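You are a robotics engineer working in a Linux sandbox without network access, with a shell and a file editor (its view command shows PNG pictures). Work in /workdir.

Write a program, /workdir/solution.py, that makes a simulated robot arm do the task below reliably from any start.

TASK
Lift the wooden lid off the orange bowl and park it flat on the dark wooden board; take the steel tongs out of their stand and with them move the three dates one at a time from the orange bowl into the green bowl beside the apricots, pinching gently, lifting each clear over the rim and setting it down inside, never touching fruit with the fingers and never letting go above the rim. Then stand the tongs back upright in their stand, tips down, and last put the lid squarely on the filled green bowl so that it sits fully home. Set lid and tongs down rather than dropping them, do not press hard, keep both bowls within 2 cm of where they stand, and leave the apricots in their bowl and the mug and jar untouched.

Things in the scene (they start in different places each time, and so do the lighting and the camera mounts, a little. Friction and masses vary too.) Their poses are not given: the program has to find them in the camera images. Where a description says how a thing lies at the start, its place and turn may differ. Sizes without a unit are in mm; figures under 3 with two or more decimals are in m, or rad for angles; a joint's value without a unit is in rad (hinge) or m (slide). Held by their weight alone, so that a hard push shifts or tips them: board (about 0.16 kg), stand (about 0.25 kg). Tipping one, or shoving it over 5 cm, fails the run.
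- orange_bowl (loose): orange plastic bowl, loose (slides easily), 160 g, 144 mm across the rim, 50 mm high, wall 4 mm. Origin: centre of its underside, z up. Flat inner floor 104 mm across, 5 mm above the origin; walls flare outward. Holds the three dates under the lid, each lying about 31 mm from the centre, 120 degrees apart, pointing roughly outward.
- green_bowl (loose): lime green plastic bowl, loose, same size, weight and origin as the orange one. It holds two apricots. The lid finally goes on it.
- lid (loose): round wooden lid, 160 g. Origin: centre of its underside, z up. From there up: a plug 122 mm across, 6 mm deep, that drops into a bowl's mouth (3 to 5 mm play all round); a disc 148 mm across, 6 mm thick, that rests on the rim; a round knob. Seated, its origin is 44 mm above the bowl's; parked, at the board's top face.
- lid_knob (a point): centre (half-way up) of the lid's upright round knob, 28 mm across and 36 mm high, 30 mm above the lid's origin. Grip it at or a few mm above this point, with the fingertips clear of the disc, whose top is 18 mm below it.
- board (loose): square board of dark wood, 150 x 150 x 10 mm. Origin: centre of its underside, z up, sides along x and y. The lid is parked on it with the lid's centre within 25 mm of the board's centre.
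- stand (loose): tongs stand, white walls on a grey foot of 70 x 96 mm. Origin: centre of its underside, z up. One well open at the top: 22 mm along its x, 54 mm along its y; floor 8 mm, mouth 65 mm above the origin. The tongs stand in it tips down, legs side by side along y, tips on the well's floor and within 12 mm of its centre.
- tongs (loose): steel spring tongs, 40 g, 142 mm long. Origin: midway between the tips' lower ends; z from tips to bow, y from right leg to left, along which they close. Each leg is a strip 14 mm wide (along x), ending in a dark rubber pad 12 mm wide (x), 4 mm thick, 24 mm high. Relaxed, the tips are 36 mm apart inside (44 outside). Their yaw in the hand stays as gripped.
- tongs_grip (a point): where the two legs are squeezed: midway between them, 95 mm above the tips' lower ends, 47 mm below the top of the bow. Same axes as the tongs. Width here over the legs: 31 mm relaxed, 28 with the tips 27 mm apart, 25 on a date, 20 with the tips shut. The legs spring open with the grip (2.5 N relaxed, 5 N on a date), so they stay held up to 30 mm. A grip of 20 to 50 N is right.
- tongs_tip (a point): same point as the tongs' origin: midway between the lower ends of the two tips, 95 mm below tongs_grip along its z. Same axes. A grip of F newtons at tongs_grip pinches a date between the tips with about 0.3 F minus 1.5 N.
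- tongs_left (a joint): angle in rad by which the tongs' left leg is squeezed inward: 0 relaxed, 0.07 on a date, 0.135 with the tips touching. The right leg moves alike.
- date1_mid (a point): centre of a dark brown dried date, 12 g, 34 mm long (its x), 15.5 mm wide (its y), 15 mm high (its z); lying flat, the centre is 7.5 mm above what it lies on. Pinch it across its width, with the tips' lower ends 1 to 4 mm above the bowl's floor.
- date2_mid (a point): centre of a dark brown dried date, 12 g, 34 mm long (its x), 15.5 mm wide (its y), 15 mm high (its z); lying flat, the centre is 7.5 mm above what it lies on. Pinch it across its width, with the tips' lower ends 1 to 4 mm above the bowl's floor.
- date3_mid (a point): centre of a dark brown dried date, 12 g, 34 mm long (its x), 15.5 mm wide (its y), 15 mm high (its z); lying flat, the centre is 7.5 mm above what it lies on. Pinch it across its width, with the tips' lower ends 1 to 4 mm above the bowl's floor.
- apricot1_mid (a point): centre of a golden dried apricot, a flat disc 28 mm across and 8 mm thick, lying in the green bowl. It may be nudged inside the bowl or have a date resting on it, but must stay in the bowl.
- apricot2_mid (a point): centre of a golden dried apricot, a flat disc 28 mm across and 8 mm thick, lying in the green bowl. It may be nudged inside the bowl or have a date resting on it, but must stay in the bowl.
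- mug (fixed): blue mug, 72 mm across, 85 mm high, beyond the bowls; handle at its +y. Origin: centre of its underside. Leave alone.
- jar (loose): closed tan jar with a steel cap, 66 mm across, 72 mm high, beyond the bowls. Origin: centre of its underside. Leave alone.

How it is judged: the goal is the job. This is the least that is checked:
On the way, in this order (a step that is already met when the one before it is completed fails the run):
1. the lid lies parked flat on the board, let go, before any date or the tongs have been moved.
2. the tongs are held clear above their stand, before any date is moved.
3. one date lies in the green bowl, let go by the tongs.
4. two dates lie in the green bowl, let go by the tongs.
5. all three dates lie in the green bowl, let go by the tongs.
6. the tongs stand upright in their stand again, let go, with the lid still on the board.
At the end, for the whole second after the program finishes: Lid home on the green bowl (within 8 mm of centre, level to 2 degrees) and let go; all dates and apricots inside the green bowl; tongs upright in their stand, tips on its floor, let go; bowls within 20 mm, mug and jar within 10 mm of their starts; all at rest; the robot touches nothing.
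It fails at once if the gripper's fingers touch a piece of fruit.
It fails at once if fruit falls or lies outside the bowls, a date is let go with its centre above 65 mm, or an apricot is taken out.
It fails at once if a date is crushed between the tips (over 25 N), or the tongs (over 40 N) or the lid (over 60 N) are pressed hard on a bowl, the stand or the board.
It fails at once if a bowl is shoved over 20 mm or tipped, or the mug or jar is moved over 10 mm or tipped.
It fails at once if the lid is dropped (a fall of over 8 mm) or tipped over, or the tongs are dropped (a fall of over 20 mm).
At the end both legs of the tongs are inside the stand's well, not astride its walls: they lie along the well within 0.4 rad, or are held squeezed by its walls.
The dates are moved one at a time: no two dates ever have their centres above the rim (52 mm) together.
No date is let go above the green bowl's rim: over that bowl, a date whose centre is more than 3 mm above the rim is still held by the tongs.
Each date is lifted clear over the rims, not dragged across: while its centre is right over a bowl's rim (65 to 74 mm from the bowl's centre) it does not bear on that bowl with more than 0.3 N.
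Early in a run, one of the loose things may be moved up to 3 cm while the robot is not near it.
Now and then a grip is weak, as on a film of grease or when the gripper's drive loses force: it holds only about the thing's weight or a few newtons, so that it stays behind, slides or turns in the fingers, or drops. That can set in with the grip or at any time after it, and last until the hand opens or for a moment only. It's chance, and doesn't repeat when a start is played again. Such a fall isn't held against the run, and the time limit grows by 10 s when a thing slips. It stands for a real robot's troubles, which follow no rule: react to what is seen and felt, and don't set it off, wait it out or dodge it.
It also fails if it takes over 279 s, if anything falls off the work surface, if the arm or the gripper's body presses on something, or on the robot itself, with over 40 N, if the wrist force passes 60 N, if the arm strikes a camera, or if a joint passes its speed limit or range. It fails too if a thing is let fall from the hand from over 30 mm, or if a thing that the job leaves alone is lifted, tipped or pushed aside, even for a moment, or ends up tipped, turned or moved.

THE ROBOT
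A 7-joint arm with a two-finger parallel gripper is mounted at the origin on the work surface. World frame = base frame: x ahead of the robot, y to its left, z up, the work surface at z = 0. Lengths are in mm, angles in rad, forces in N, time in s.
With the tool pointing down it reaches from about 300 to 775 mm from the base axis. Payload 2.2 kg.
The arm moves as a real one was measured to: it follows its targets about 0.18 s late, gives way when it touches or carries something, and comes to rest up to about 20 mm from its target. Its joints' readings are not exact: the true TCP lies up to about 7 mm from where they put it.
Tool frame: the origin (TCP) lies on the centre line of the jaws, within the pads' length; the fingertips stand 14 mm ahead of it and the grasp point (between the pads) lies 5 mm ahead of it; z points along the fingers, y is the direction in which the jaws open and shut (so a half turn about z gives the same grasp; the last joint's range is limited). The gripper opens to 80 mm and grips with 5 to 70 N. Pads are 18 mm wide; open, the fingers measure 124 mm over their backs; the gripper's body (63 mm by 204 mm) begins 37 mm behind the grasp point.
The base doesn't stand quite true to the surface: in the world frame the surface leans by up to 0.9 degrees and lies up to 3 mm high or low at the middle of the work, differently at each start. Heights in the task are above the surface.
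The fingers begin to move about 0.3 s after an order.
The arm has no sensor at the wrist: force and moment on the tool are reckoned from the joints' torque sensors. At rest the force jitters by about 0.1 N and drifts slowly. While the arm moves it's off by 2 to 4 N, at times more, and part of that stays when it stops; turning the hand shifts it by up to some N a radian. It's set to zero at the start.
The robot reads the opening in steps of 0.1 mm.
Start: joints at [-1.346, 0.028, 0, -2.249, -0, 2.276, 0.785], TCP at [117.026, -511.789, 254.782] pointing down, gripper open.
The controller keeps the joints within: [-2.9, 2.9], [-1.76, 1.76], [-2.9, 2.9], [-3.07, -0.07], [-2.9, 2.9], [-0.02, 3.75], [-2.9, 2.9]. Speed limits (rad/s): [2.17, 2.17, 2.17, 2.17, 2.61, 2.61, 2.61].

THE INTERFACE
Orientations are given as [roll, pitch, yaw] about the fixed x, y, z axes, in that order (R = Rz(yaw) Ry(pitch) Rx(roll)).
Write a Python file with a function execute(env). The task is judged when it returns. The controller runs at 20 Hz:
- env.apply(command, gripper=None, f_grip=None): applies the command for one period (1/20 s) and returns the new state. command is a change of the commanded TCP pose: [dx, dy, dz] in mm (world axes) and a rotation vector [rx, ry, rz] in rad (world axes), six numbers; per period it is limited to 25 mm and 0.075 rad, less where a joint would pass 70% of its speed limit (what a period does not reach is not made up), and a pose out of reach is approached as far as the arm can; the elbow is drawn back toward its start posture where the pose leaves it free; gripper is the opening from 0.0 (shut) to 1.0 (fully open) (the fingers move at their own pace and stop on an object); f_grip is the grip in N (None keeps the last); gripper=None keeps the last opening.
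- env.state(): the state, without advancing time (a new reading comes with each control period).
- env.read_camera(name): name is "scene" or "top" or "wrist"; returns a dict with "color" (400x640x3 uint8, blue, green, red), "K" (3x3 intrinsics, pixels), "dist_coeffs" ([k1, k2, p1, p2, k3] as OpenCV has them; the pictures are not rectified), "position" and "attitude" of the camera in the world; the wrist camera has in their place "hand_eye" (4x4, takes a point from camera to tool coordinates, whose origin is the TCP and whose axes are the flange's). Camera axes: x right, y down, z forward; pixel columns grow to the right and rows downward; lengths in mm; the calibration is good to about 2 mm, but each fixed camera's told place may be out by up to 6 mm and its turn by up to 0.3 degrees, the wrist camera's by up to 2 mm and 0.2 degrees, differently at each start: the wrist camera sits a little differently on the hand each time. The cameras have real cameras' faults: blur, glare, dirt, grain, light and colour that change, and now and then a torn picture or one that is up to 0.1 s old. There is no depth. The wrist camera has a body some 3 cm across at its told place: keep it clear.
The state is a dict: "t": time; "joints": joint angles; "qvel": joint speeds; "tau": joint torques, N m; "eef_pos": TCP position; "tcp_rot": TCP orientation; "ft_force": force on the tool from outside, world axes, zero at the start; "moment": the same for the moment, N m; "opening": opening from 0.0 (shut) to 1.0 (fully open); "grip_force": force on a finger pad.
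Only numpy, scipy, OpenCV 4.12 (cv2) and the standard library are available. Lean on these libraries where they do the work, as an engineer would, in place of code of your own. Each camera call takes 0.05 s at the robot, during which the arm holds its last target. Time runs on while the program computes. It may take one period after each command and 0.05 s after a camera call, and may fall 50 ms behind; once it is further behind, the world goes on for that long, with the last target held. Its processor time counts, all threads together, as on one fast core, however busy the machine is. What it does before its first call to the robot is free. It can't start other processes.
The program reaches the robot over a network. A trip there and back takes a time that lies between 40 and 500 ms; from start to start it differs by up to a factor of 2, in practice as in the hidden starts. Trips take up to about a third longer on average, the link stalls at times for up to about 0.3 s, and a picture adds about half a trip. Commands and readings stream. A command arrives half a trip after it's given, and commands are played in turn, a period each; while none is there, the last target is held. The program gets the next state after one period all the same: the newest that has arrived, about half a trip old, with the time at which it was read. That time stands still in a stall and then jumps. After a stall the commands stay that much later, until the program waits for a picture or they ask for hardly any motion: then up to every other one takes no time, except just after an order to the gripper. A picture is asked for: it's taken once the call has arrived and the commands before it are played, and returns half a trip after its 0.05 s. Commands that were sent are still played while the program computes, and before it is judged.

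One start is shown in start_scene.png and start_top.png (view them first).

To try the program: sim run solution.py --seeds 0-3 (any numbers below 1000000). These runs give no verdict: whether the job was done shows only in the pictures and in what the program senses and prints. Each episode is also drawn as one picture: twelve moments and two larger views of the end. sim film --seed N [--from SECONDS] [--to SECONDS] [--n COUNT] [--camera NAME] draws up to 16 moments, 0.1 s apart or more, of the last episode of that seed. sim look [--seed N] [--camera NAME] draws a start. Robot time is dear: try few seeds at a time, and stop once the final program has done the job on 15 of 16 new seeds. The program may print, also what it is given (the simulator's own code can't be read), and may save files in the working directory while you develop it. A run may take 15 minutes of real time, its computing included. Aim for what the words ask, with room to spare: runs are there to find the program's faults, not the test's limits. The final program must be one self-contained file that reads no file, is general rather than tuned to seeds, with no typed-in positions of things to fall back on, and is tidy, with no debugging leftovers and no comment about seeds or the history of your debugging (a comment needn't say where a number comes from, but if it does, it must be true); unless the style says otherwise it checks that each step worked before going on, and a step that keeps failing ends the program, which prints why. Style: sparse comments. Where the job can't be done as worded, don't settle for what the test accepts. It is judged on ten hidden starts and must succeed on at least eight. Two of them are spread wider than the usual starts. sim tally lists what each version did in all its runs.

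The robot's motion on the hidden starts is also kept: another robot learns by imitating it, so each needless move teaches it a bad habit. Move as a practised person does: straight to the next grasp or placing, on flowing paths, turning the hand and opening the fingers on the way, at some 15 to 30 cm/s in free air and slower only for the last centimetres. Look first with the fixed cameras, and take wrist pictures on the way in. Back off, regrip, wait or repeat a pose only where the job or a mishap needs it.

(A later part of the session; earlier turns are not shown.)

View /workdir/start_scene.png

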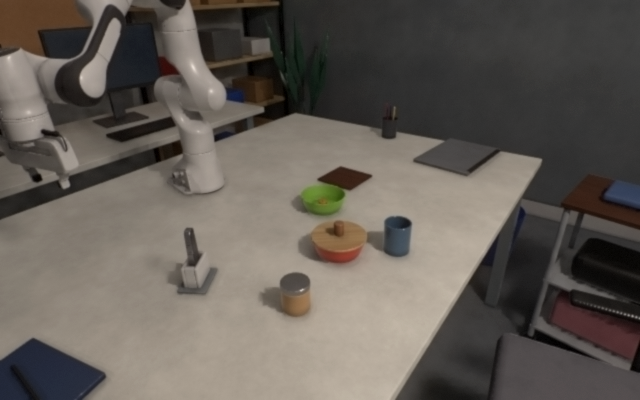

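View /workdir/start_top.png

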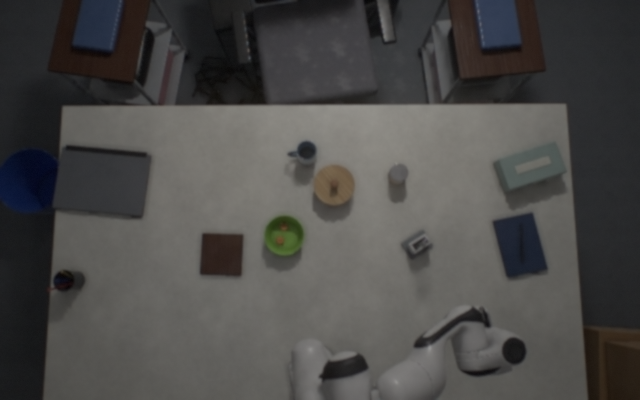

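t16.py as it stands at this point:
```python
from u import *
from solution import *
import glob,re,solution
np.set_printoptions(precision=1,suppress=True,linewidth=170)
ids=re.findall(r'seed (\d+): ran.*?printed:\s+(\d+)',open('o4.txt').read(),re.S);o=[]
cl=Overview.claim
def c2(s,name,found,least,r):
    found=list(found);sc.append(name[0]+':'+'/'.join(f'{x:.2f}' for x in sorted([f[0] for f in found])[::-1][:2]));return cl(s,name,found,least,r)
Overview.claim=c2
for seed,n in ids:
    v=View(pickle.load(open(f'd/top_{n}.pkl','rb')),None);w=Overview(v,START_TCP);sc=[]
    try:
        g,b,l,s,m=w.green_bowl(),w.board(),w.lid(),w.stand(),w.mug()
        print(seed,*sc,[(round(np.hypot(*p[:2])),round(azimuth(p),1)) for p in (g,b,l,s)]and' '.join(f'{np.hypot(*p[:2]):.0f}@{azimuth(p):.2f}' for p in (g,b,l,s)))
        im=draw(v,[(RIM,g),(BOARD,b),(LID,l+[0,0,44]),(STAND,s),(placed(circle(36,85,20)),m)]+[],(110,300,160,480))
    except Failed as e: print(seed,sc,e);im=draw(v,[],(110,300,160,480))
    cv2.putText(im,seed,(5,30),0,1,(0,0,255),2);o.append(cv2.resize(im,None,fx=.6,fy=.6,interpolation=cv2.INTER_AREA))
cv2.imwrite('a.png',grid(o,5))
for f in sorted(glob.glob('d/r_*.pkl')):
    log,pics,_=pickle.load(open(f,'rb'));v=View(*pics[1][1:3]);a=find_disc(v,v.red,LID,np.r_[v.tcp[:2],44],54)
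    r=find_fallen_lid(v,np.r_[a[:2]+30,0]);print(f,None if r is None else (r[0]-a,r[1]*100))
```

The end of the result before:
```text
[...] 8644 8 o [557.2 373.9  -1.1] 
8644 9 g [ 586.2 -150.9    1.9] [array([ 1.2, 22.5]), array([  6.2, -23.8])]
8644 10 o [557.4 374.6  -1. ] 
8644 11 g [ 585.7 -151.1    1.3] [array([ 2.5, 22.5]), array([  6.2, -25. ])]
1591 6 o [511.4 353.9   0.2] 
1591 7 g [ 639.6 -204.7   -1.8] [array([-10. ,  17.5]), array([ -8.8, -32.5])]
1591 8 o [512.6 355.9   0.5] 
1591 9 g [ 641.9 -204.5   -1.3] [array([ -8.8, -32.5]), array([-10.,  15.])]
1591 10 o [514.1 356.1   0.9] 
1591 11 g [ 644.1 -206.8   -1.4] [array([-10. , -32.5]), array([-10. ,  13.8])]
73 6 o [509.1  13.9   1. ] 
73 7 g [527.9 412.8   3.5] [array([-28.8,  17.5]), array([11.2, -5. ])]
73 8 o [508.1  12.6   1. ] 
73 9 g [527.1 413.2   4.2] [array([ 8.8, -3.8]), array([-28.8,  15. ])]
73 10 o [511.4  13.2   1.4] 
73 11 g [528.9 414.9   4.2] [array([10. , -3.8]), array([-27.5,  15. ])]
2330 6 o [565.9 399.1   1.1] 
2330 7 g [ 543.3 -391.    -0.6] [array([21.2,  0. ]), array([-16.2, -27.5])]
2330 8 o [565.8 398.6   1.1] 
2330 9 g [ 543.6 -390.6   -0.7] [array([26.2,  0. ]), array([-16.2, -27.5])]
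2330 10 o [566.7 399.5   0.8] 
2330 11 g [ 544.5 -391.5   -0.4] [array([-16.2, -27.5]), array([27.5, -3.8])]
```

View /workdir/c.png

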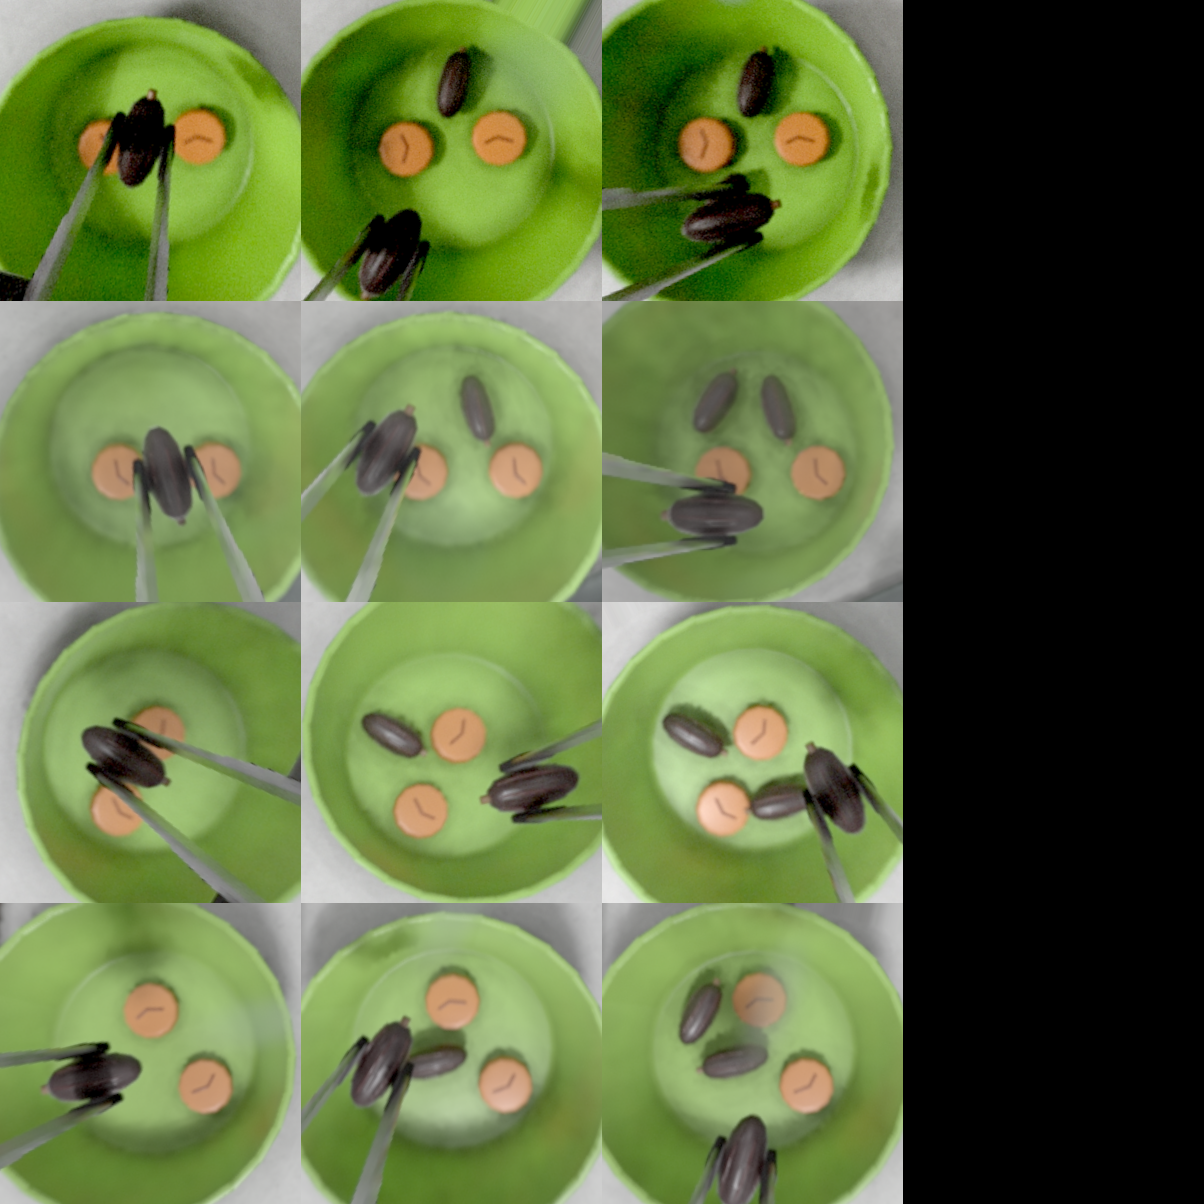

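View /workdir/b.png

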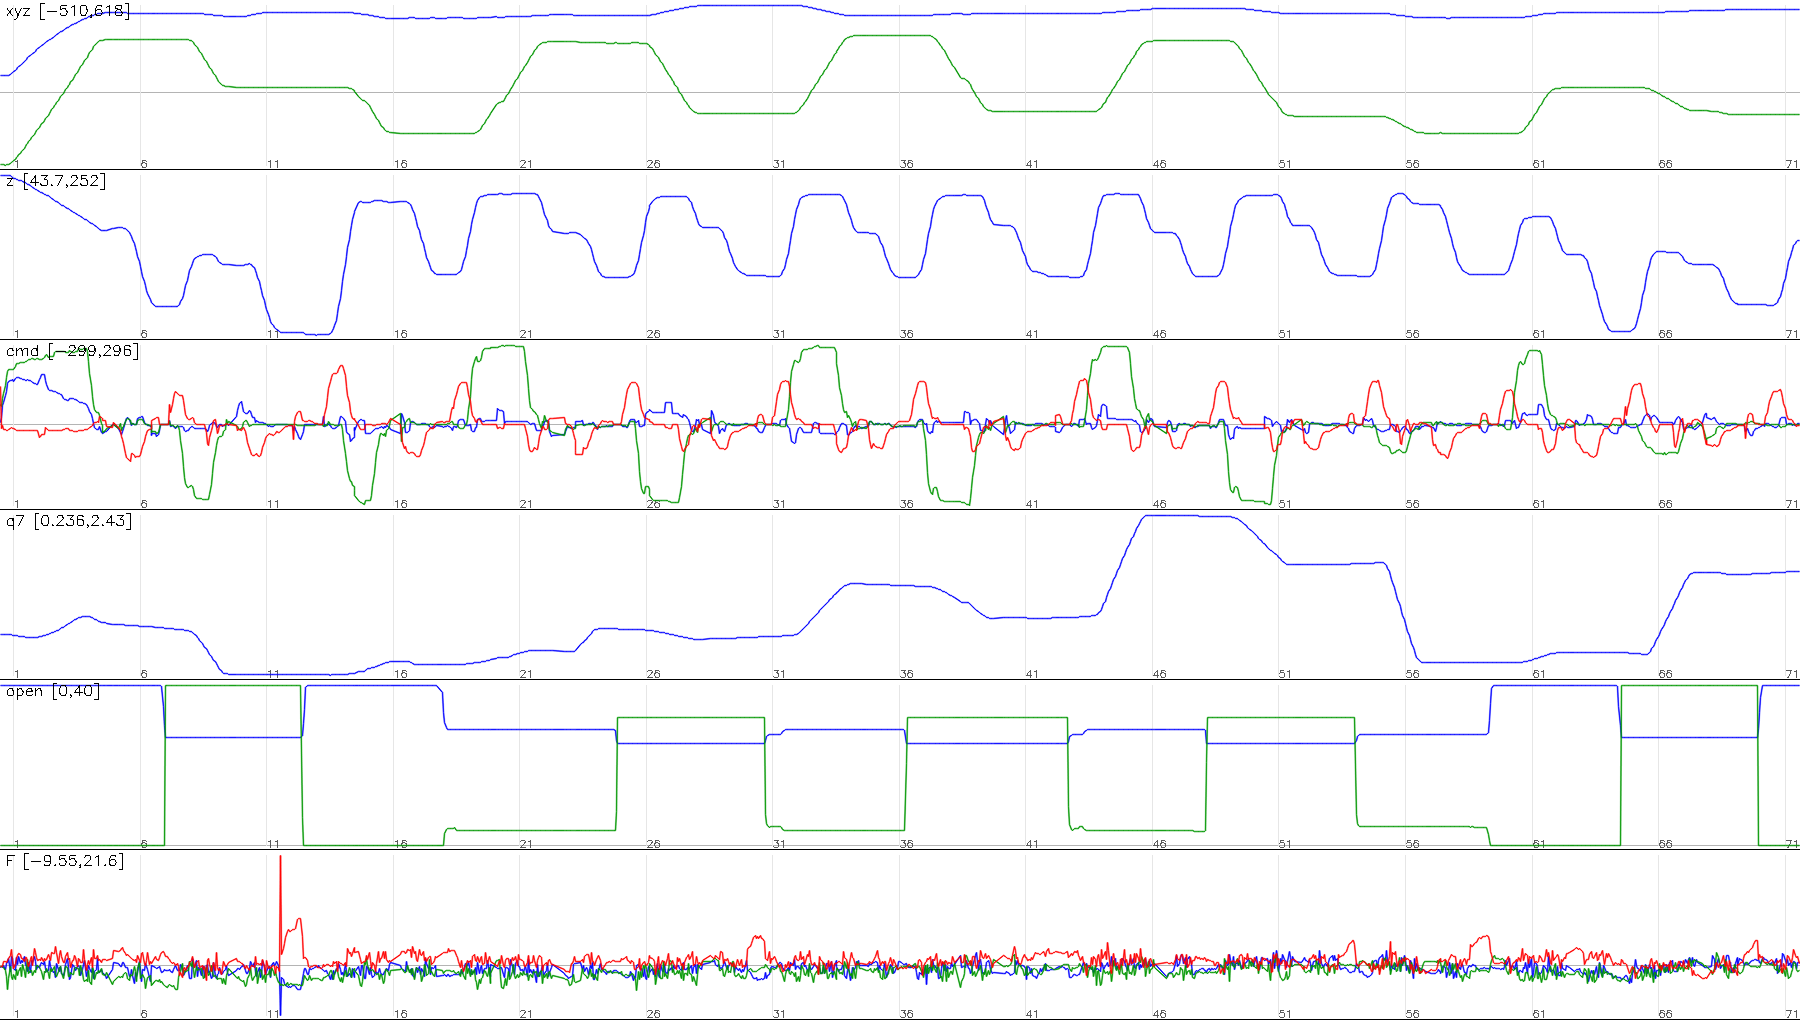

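```bash
cd /workdir && sim run solution.py --seeds 200-203; sim tally | tail -2
```

```text
seed 200: ran (81.4 s, 0.72 s of it while the program computed)
  peaks (forces smoothed over 0.04 s; joint_speed as a share of its limit): {'wrist_N': 8.67, 'joint_speed': 0.41}
  printed:
      6.5 s  lid gripped
     12.4 s  lid parked
     17.0 s  tongs gripped
     23.1 s  date pinched
     30.1 s  date 1 set down
     36.7 s  date pinched
     43.2 s  date 2 set down
     50.1 s  date pinched
     57.0 s  date 3 set down
     62.4 s  tongs in their stand
     67.2 s  lid gripped
     68.3 s  the lid slipped
     71.8 s  lid gripped
     80.1 s  lid on the green bowl, 0.9 mm from where it was aimed
    done
seed 201: ran (70.08 s, 0.5 s of it while the program computed)
  peaks (forces smoothed over 0.04 s; joint_speed as a share of its limit): {'wrist_N': 11.42, 'joint_speed': 0.45}
  printed:
      5.4 s  lid gripped
     12.6 s  lid parked
     17.6 s  tongs gripped
     23.0 s  date pinched
     28.1 s  date 1 set down
     32.5 s  date pinched
     37.6 s  date 2 set down
     43.7 s  date pinched
     49.4 s  date 3 set down
     55.6 s  tongs in their stand
     60.1 s  lid gripped
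     68.8 s  lid on the green bowl, 0.7 mm from where it was aimed
    done
seed 202: ran (73.86 s, 0.62 s of it while the program computed)
  peaks (forces smoothed over 0.04 s; joint_speed as a share of its limit): {'wrist_N': 10.27, 'joint_speed': 0.33}
  printed:
      6.4 s  lid gripped
     12.4 s  lid parked
     17.9 s  tongs gripped
     23.5 s  date pinched
     29.8 s  date 1 set down
     35.4 s  date pinched
     41.2 s  date 2 set down
     46.6 s  date pinched
     52.6 s  date 3 set down
     57.7 s  tongs in their stand
     63.5 s  lid gripped
     72.5 s  lid on the green bowl, 0.8 mm from where it was aimed
    done
seed 203: ran (76.28 s, 0.78 s of it while the program computed)
  peaks (forces smoothed over 0.04 s; joint_speed as a share of its limit): {'wrist_N': 10.31, 'joint_speed': 0.52}
  printed:
      4.6 s  lid gripped
     10.9 s  lid parked
     16.2 s  tongs gripped
     22.6 s  date pinched
     29.8 s  date 1 set down
     36.2 s  date pinched
     43.4 s  date 2 set down
     49.9 s  date pinched
     56.9 s  date 3 set down
     62.2 s  tongs in their stand
     66.8 s  lid gripped
     75.0 s  lid on the green bowl, 1.3 mm from where it was aimed
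    done
seed 200 drawn, picture: /workdir/pics/film_89_200.png
seed 201 drawn, picture: /workdir/pics/film_89_201.png
seed 202 drawn, picture: /workdir/pics/film_89_202.png
seed 203 drawn, picture: /workdir/pics/film_89_203.png
4 run
version 9, p4.py: 40 runs, on seeds 100-139; peak wrist force 0 N, highest fall 0 mm, largest shift of a thing to be left alone 0 mm
version 10, solution.py as it stands: 4 runs, on seeds 200-203; peak wrist force 11 N, highest fall 1 mm, largest shift of a thing to be left alone 2 mm
```

View /workdir/pics/film_89_200.png

```bash
cd /workdir && sim film --seed 200 --from 56 --to 81 --n 16 --camera wrist
```

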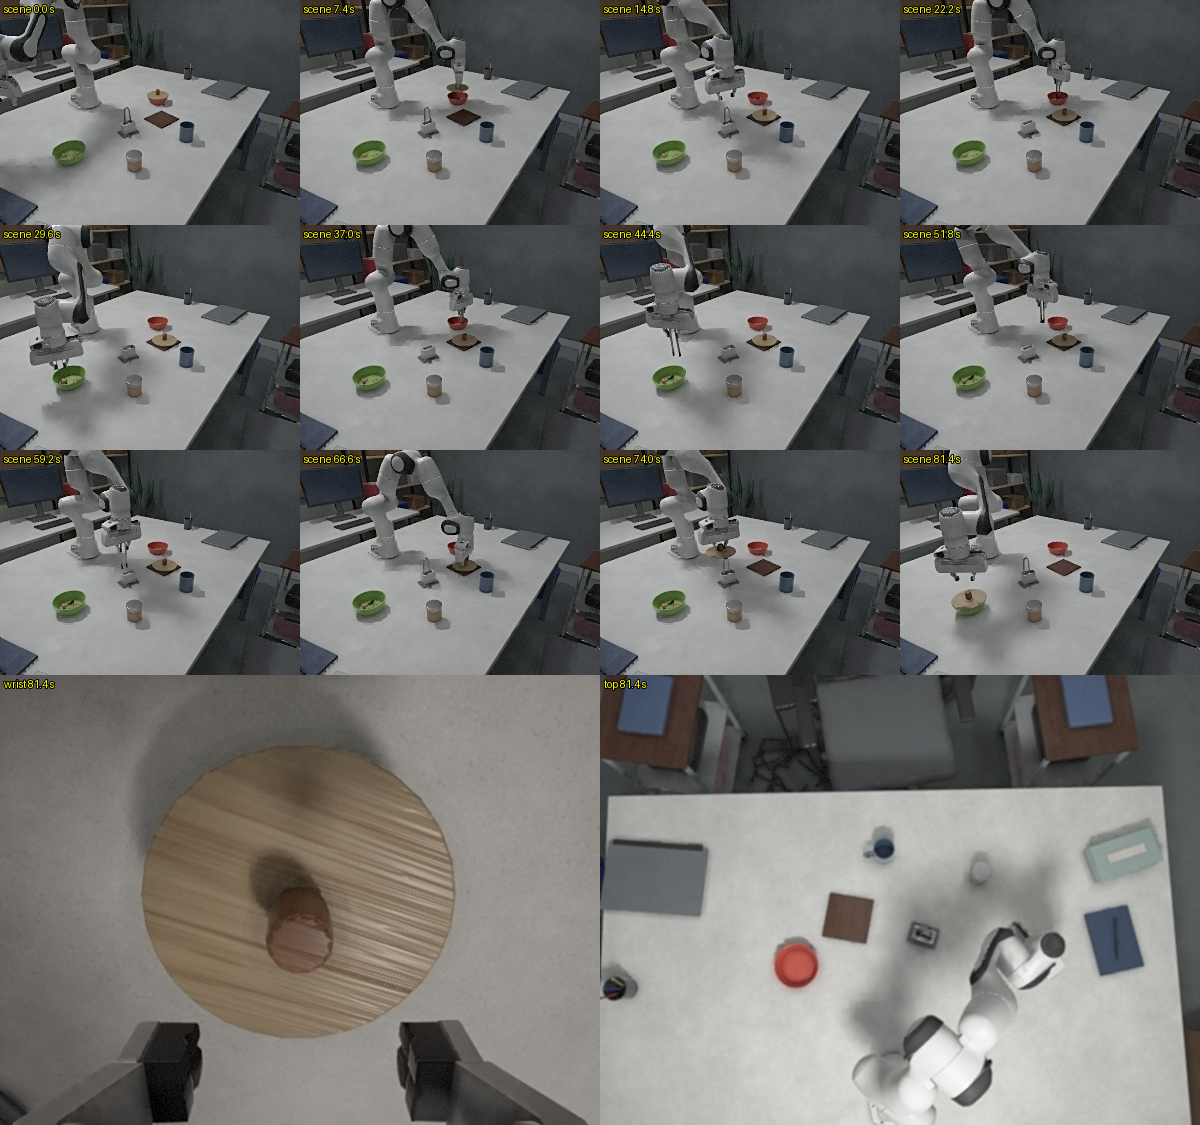

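```text
picture: /workdir/pics/part_0_200.png
```

View /workdir/pics/part_0_200.png

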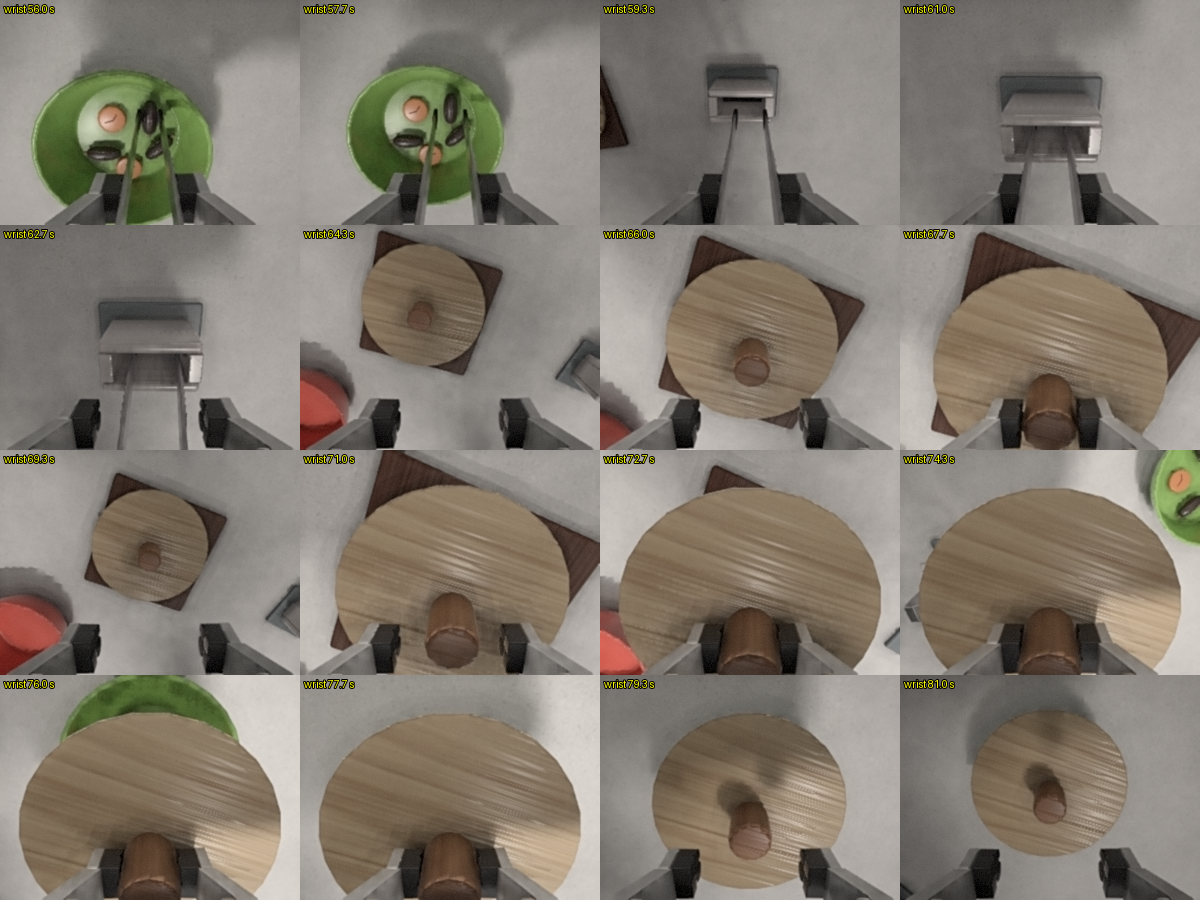

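```bash
cd /workdir && sim run solution.py --seeds 204-209 | tee run2.txt | grep -v -e 'date pinched' -e printed -e drawn; sim tally | tail -1
cat > ver.py <<'E'
import sys,subprocess,glob,cv2,numpy as np,re,os
def film(seed,a,b,n,cam):
    out=subprocess.run(f'sim film --seed {seed} --from {a:.1f} --to {b:.1f} --n {n} --camera {cam}',shell=True,capture_output=True,text=True).stdout
    return cv2.imread(out.split('picture:')[1].strip())
T={200:(57,62.4,67.2),201:(49.4,55.6,60.1),202:(52.6,57.7,63.5),203:(56.9,62.2,66.8)}
for f in sorted(glob.glob('run*.txt')):
    for blk in re.split(r'(?m)^seed ',open(f).read()):
        m=re.match(r'(\d+): ran',blk)
        if not m: continue
        g=lambda k:[float(x) for x in re.findall(r'([\d.]+) s  '+k,blk)]
        try:
            t2=g('tongs in their')[-1];T[int(m[1])]=(g('date 3 set')[-1],t2,min(t for t in g('lid gripped') if t>t2))
        except Exception: pass
rows=[]
for s in map(int,sys.argv[1:]):
    a,b,c=T[s];tiles=[]
    for t in (a+.8,b+.5,c-2.2):
        im=film(s,t,t+.1,2,'wrist');w=im.shape[1]//2 if im.shape[1]<1200 or im.shape[0]>300 else 300
        tiles.append(cv2.resize(im[:w*3//4,:w],(300,225),interpolation=cv2.INTER_AREA))
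    im=cv2.imread(max(glob.glob(f'pics/film_*_{s}.png'),key=os.path.getmtime))
    tiles+=[cv2.resize(im[675:,:600],(300,225),interpolation=cv2.INTER_AREA),im[810:1035,740:1080],cv2.resize(im[510:645,930:1130],(333,225),interpolation=cv2.INTER_CUBIC)]
    r=np.hstack(tiles);cv2.putText(r,str(s),(240,20),0,.7,(0,255,255),2);rows.append(r)
cv2.imwrite('a.png',np.vstack(rows))
E
python3 ver.py 201 202 203 204 205; cp a.png c.png; python3 ver.py 206 207 208 209
```

View /workdir/c.png

View /workdir/a.png

```text
seed 204: ran (69.16 s, 0.71 s of it while the program computed)
  peaks (forces smoothed over 0.04 s; joint_speed as a share of its limit): {'wrist_N': 10.44, 'joint_speed': 0.52}
      4.8 s  lid gripped
     13.9 s  lid parked
     18.4 s  tongs gripped
     29.5 s  date 1 set down
     39.7 s  date 2 set down
     49.8 s  date 3 set down
     55.1 s  tongs in their stand
     59.8 s  lid gripped
     67.8 s  lid on the green bowl, 0.6 mm from where it was aimed
    done
seed 205: ran (77.24 s, 0.85 s of it while the program computed)
  peaks (forces smoothed over 0.04 s; joint_speed as a share of its limit): {'wrist_N': 6.96, 'joint_speed': 0.43}
      5.2 s  lid gripped
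     10.6 s  lid parked
     16.0 s  tongs gripped
     30.0 s  date 1 set down
     43.5 s  date 2 set down
     57.5 s  date 3 set down
     63.1 s  tongs in their stand
     68.3 s  lid gripped
     75.9 s  lid on the green bowl, 1.8 mm from where it was aimed
    done
seed 206: ran (69.49 s, 0.8 s of it while the program computed)
  peaks (forces smoothed over 0.04 s; joint_speed as a share of its limit): {'wrist_N': 5.91, 'joint_speed': 0.52}
      6.6 s  lid gripped
     12.7 s  lid parked
     19.4 s  tongs gripped
     30.1 s  date 1 set down
     39.5 s  date 2 set down
     49.3 s  date 3 set down
     55.1 s  tongs in their stand
     61.5 s  lid gripped
     68.2 s  lid on the green bowl, 1.5 mm from where it was aimed
    done
seed 207: ran (69.83 s, 0.65 s of it while the program computed)
  peaks (forces smoothed over 0.04 s; joint_speed as a share of its limit): {'wrist_N': 8.61, 'joint_speed': 0.46}
      6.3 s  lid gripped
     12.8 s  lid parked
     19.3 s  tongs gripped
     30.0 s  date 1 set down
     39.5 s  date 2 set down
     48.5 s  date 3 set down
     54.8 s  tongs in their stand
     61.5 s  lid gripped
     68.5 s  lid on the green bowl, 1.3 mm from where it was aimed
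    done
seed 208: ran (76.25 s, 1.0 s of it while the program computed)
  peaks (forces smoothed over 0.04 s; joint_speed as a share of its limit): {'wrist_N': 8.9, 'joint_speed': 0.31}
      5.0 s  lid gripped
     11.3 s  lid parked
     17.6 s  tongs gripped
     31.0 s  date 1 set down
     43.8 s  date 2 set down
     56.0 s  date 3 set down
     61.5 s  tongs in their stand
     67.9 s  lid gripped
     74.9 s  lid on the green bowl, 1.3 mm from where it was aimed
    done
seed 209: ran (73.31 s, 0.57 s of it while the program computed)
  peaks (forces smoothed over 0.04 s; joint_speed as a share of its limit): {'wrist_N': 6.76, 'joint_speed': 0.34}
      4.7 s  lid gripped
     12.9 s  lid parked
     18.6 s  tongs gripped
     29.7 s  date 1 set down
     41.7 s  date 2 set down
     54.3 s  date 3 set down
     59.6 s  tongs in their stand
     65.3 s  lid gripped
     72.0 s  lid on the green bowl, 1.1 mm from where it was aimed
    done
6 run
version 10, solution.py as it stands: 10 runs, on seeds 200-209; peak wrist force 11 N, highest fall 1 mm, largest shift of a thing to be left alone 2 mm
```

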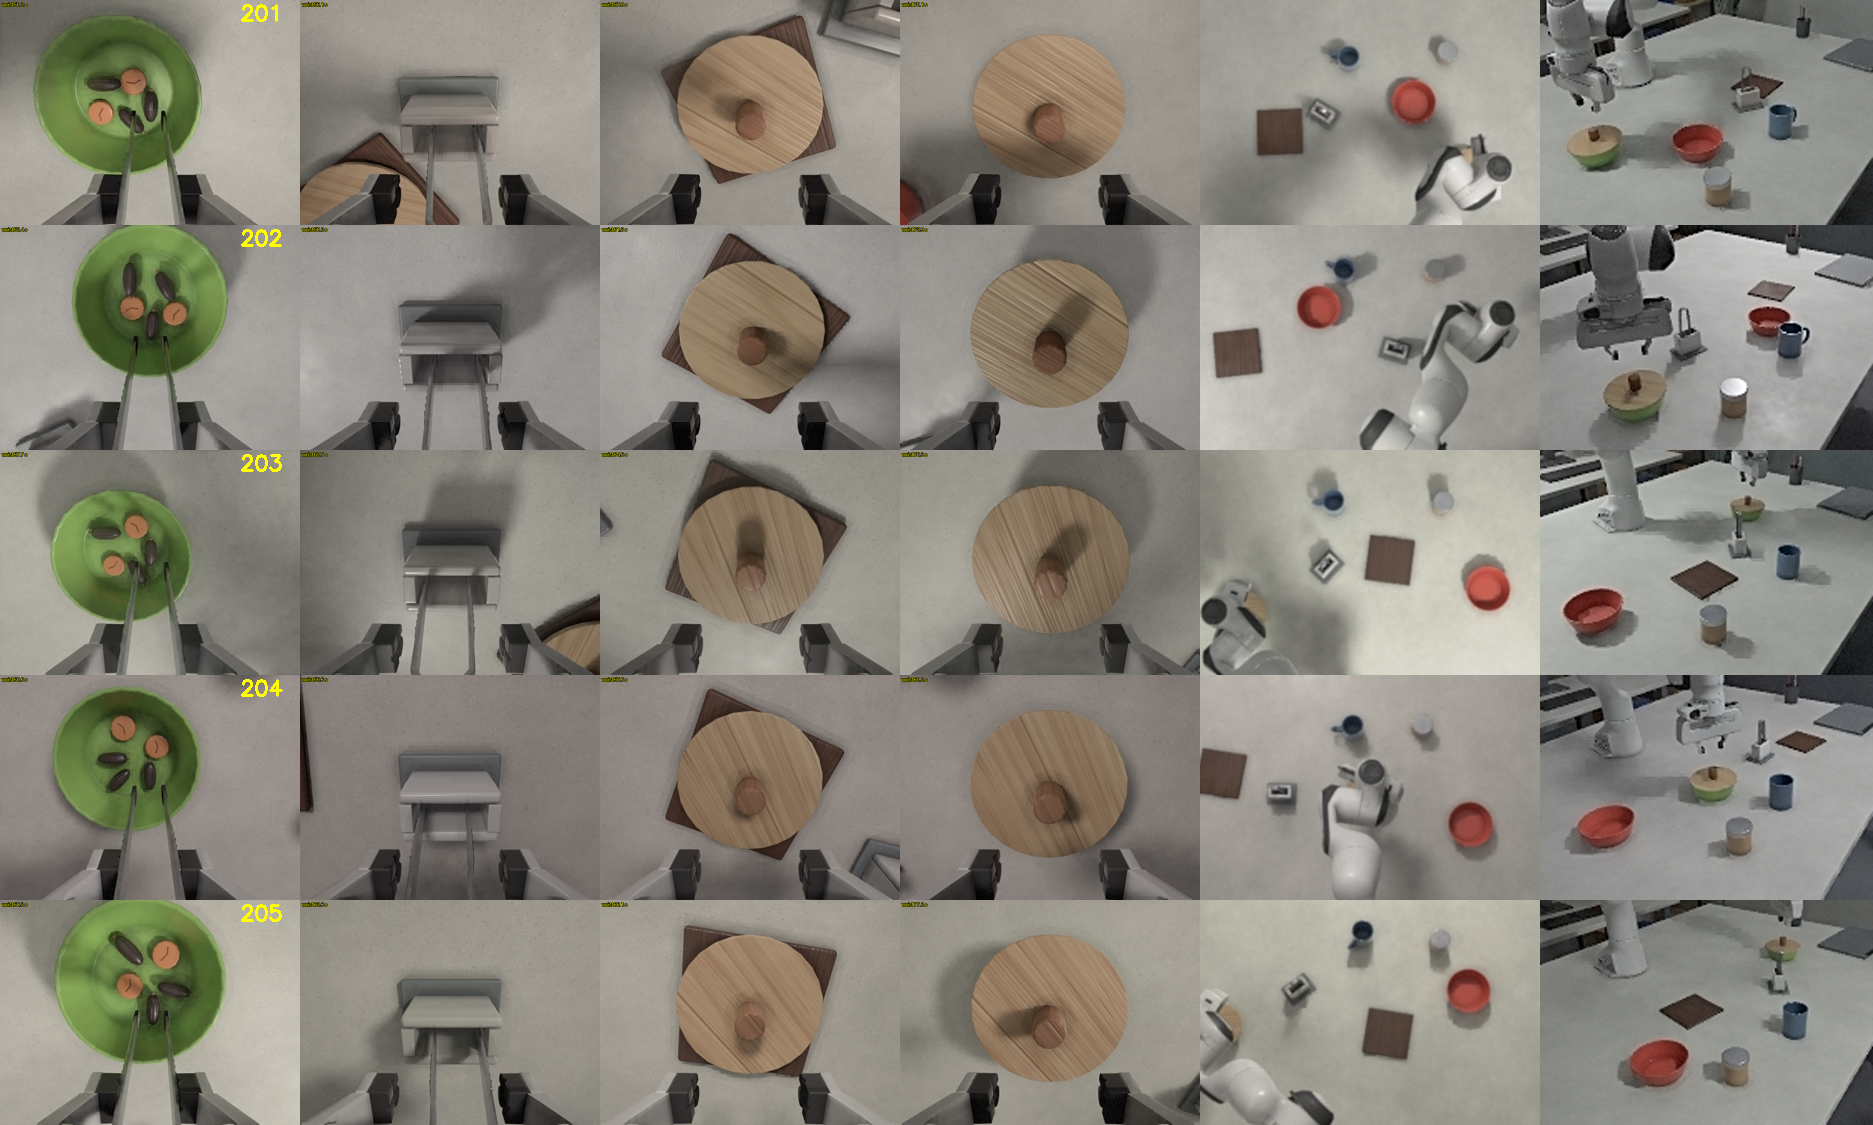

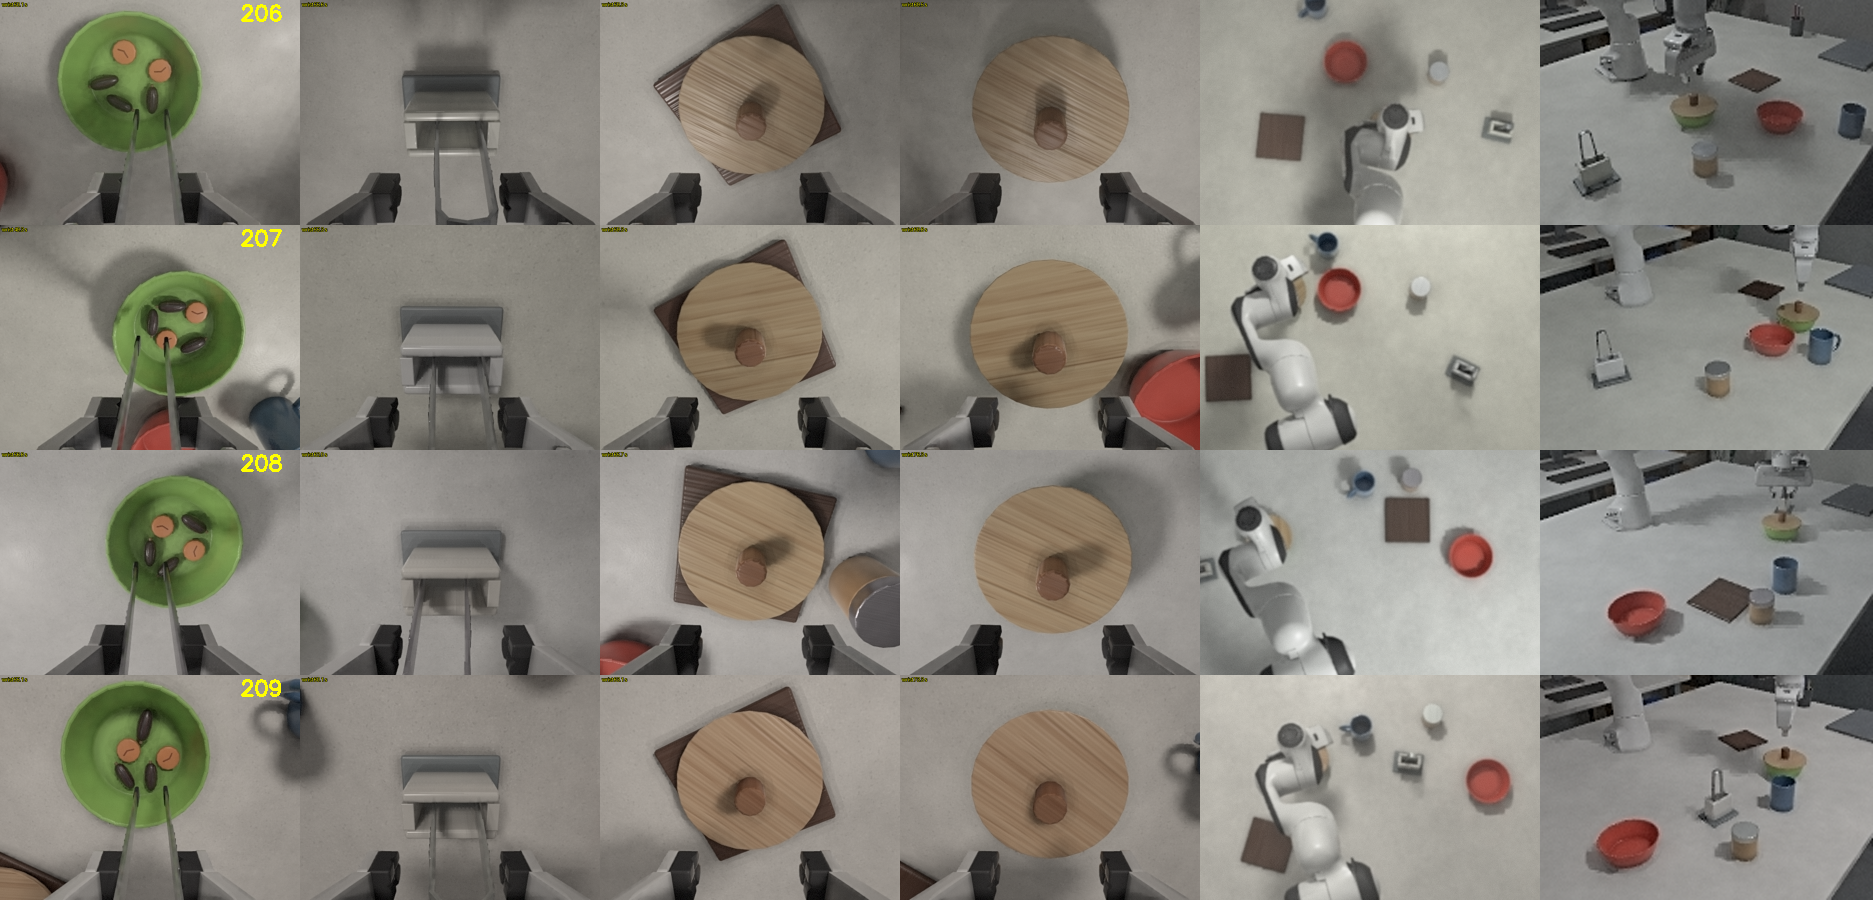

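```bash
cd /workdir && sim run solution.py --seeds 210-215 | tee run3.txt | grep -v -e 'date pinched' -e printed -e drawn; sim tally | tail -1; python3 ver.py 210 211 212 213 214 215
```

View /workdir/a.png

```text
seed 210: ran (73.25 s, 1.2 s of it while the program computed)
  peaks (forces smoothed over 0.04 s; joint_speed as a share of its limit): {'wrist_N': 9.01, 'joint_speed': 0.42}
      5.4 s  lid gripped
     11.0 s  lid parked
     15.9 s  tongs gripped
     27.8 s  date 1 set down
     38.6 s  date 2 set down
     49.4 s  date 3 set down
     54.9 s  tongs in their stand
     60.0 s  lid gripped
     61.1 s  the lid slipped
     65.6 s  lid gripped
     71.9 s  lid on the green bowl, 1.5 mm from where it was aimed
    done
seed 211: ran (74.27 s, 1.32 s of it while the program computed)
  peaks (forces smoothed over 0.04 s; joint_speed as a share of its limit): {'wrist_N': 11.87, 'joint_speed': 0.48}
      5.9 s  lid gripped
     12.5 s  lid parked
     18.7 s  tongs gripped
     29.1 s  date 1 set down
     38.8 s  date 2 set down
     49.1 s  date 3 set down
     55.3 s  tongs in their stand
     61.6 s  lid gripped
     62.8 s  the lid slipped
     66.5 s  lid gripped
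     72.9 s  lid on the green bowl, 0.9 mm from where it was aimed
    done
seed 212: ran (72.38 s, 1.16 s of it while the program computed)
  peaks (forces smoothed over 0.04 s; joint_speed as a share of its limit): {'wrist_N': 6.9, 'joint_speed': 0.52}
      6.8 s  lid gripped
     14.0 s  lid parked
     20.2 s  tongs gripped
     30.2 s  date 1 set down
     40.3 s  date 2 set down
     52.5 s  date 3 set down
     58.0 s  tongs in their stand
     64.2 s  lid gripped
     71.0 s  lid on the green bowl, 0.9 mm from where it was aimed
    done
seed 213: ran (68.57 s, 0.72 s of it while the program computed)
  peaks (forces smoothed over 0.04 s; joint_speed as a share of its limit): {'wrist_N': 5.33, 'joint_speed': 0.35}
      4.8 s  lid gripped
     12.6 s  lid parked
     17.1 s  tongs gripped
     27.8 s  date 1 set down
     37.4 s  date 2 set down
     47.8 s  date 3 set down
     54.2 s  tongs in their stand
     58.9 s  lid gripped
     67.2 s  lid on the green bowl, 1.0 mm from where it was aimed
    done
seed 214: ran (76.73 s, 0.94 s of it while the program computed)
  peaks (forces smoothed over 0.04 s; joint_speed as a share of its limit): {'wrist_N': 5.3, 'joint_speed': 0.36}
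      7.2 s  lid gripped
     13.8 s  lid parked
     18.3 s  tongs gripped
     31.2 s  date 1 set down
     45.1 s  date 2 set down
     58.3 s  date 3 set down
     64.3 s  tongs in their stand
     69.0 s  lid gripped
     75.4 s  lid on the green bowl, 0.7 mm from where it was aimed
    done
seed 215: ran (72.78 s, 1.13 s of it while the program computed)
  peaks (forces smoothed over 0.04 s; joint_speed as a share of its limit): {'wrist_N': 9.23, 'joint_speed': 0.41}
      6.1 s  lid gripped
     12.7 s  lid parked
     19.5 s  tongs gripped
     30.5 s  date 1 set down
     40.6 s  date 2 set down
     50.4 s  date 3 set down
     56.4 s  tongs in their stand
     63.2 s  lid gripped
     71.5 s  lid on the green bowl, 1.3 mm from where it was aimed
    done
6 run
version 10, solution.py as it stands: 16 runs, on seeds 200-215; peak wrist force 12 N, highest fall 1 mm, largest shift of a thing to be left alone 2 mm
```

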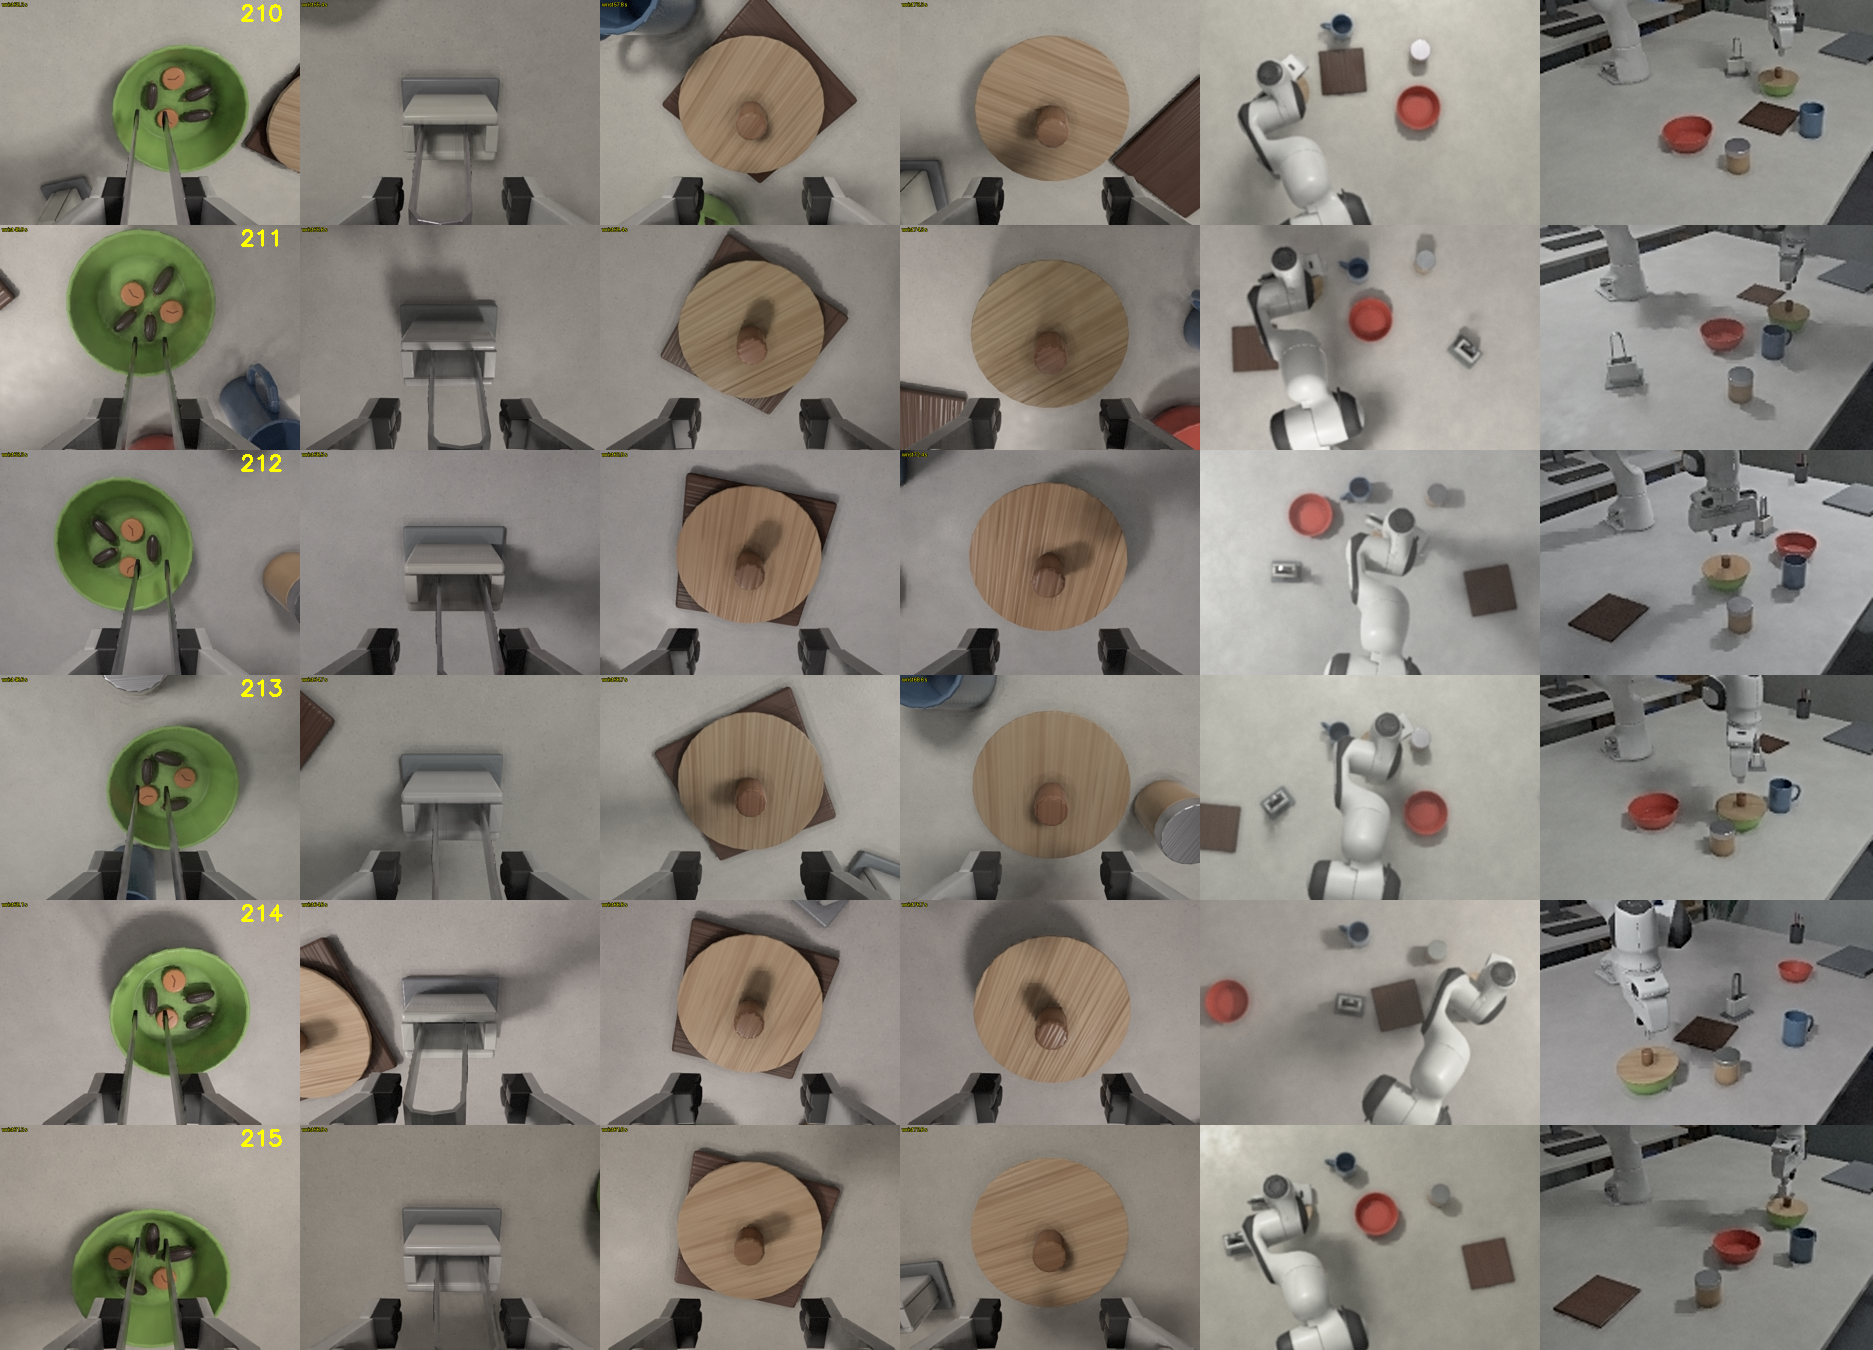

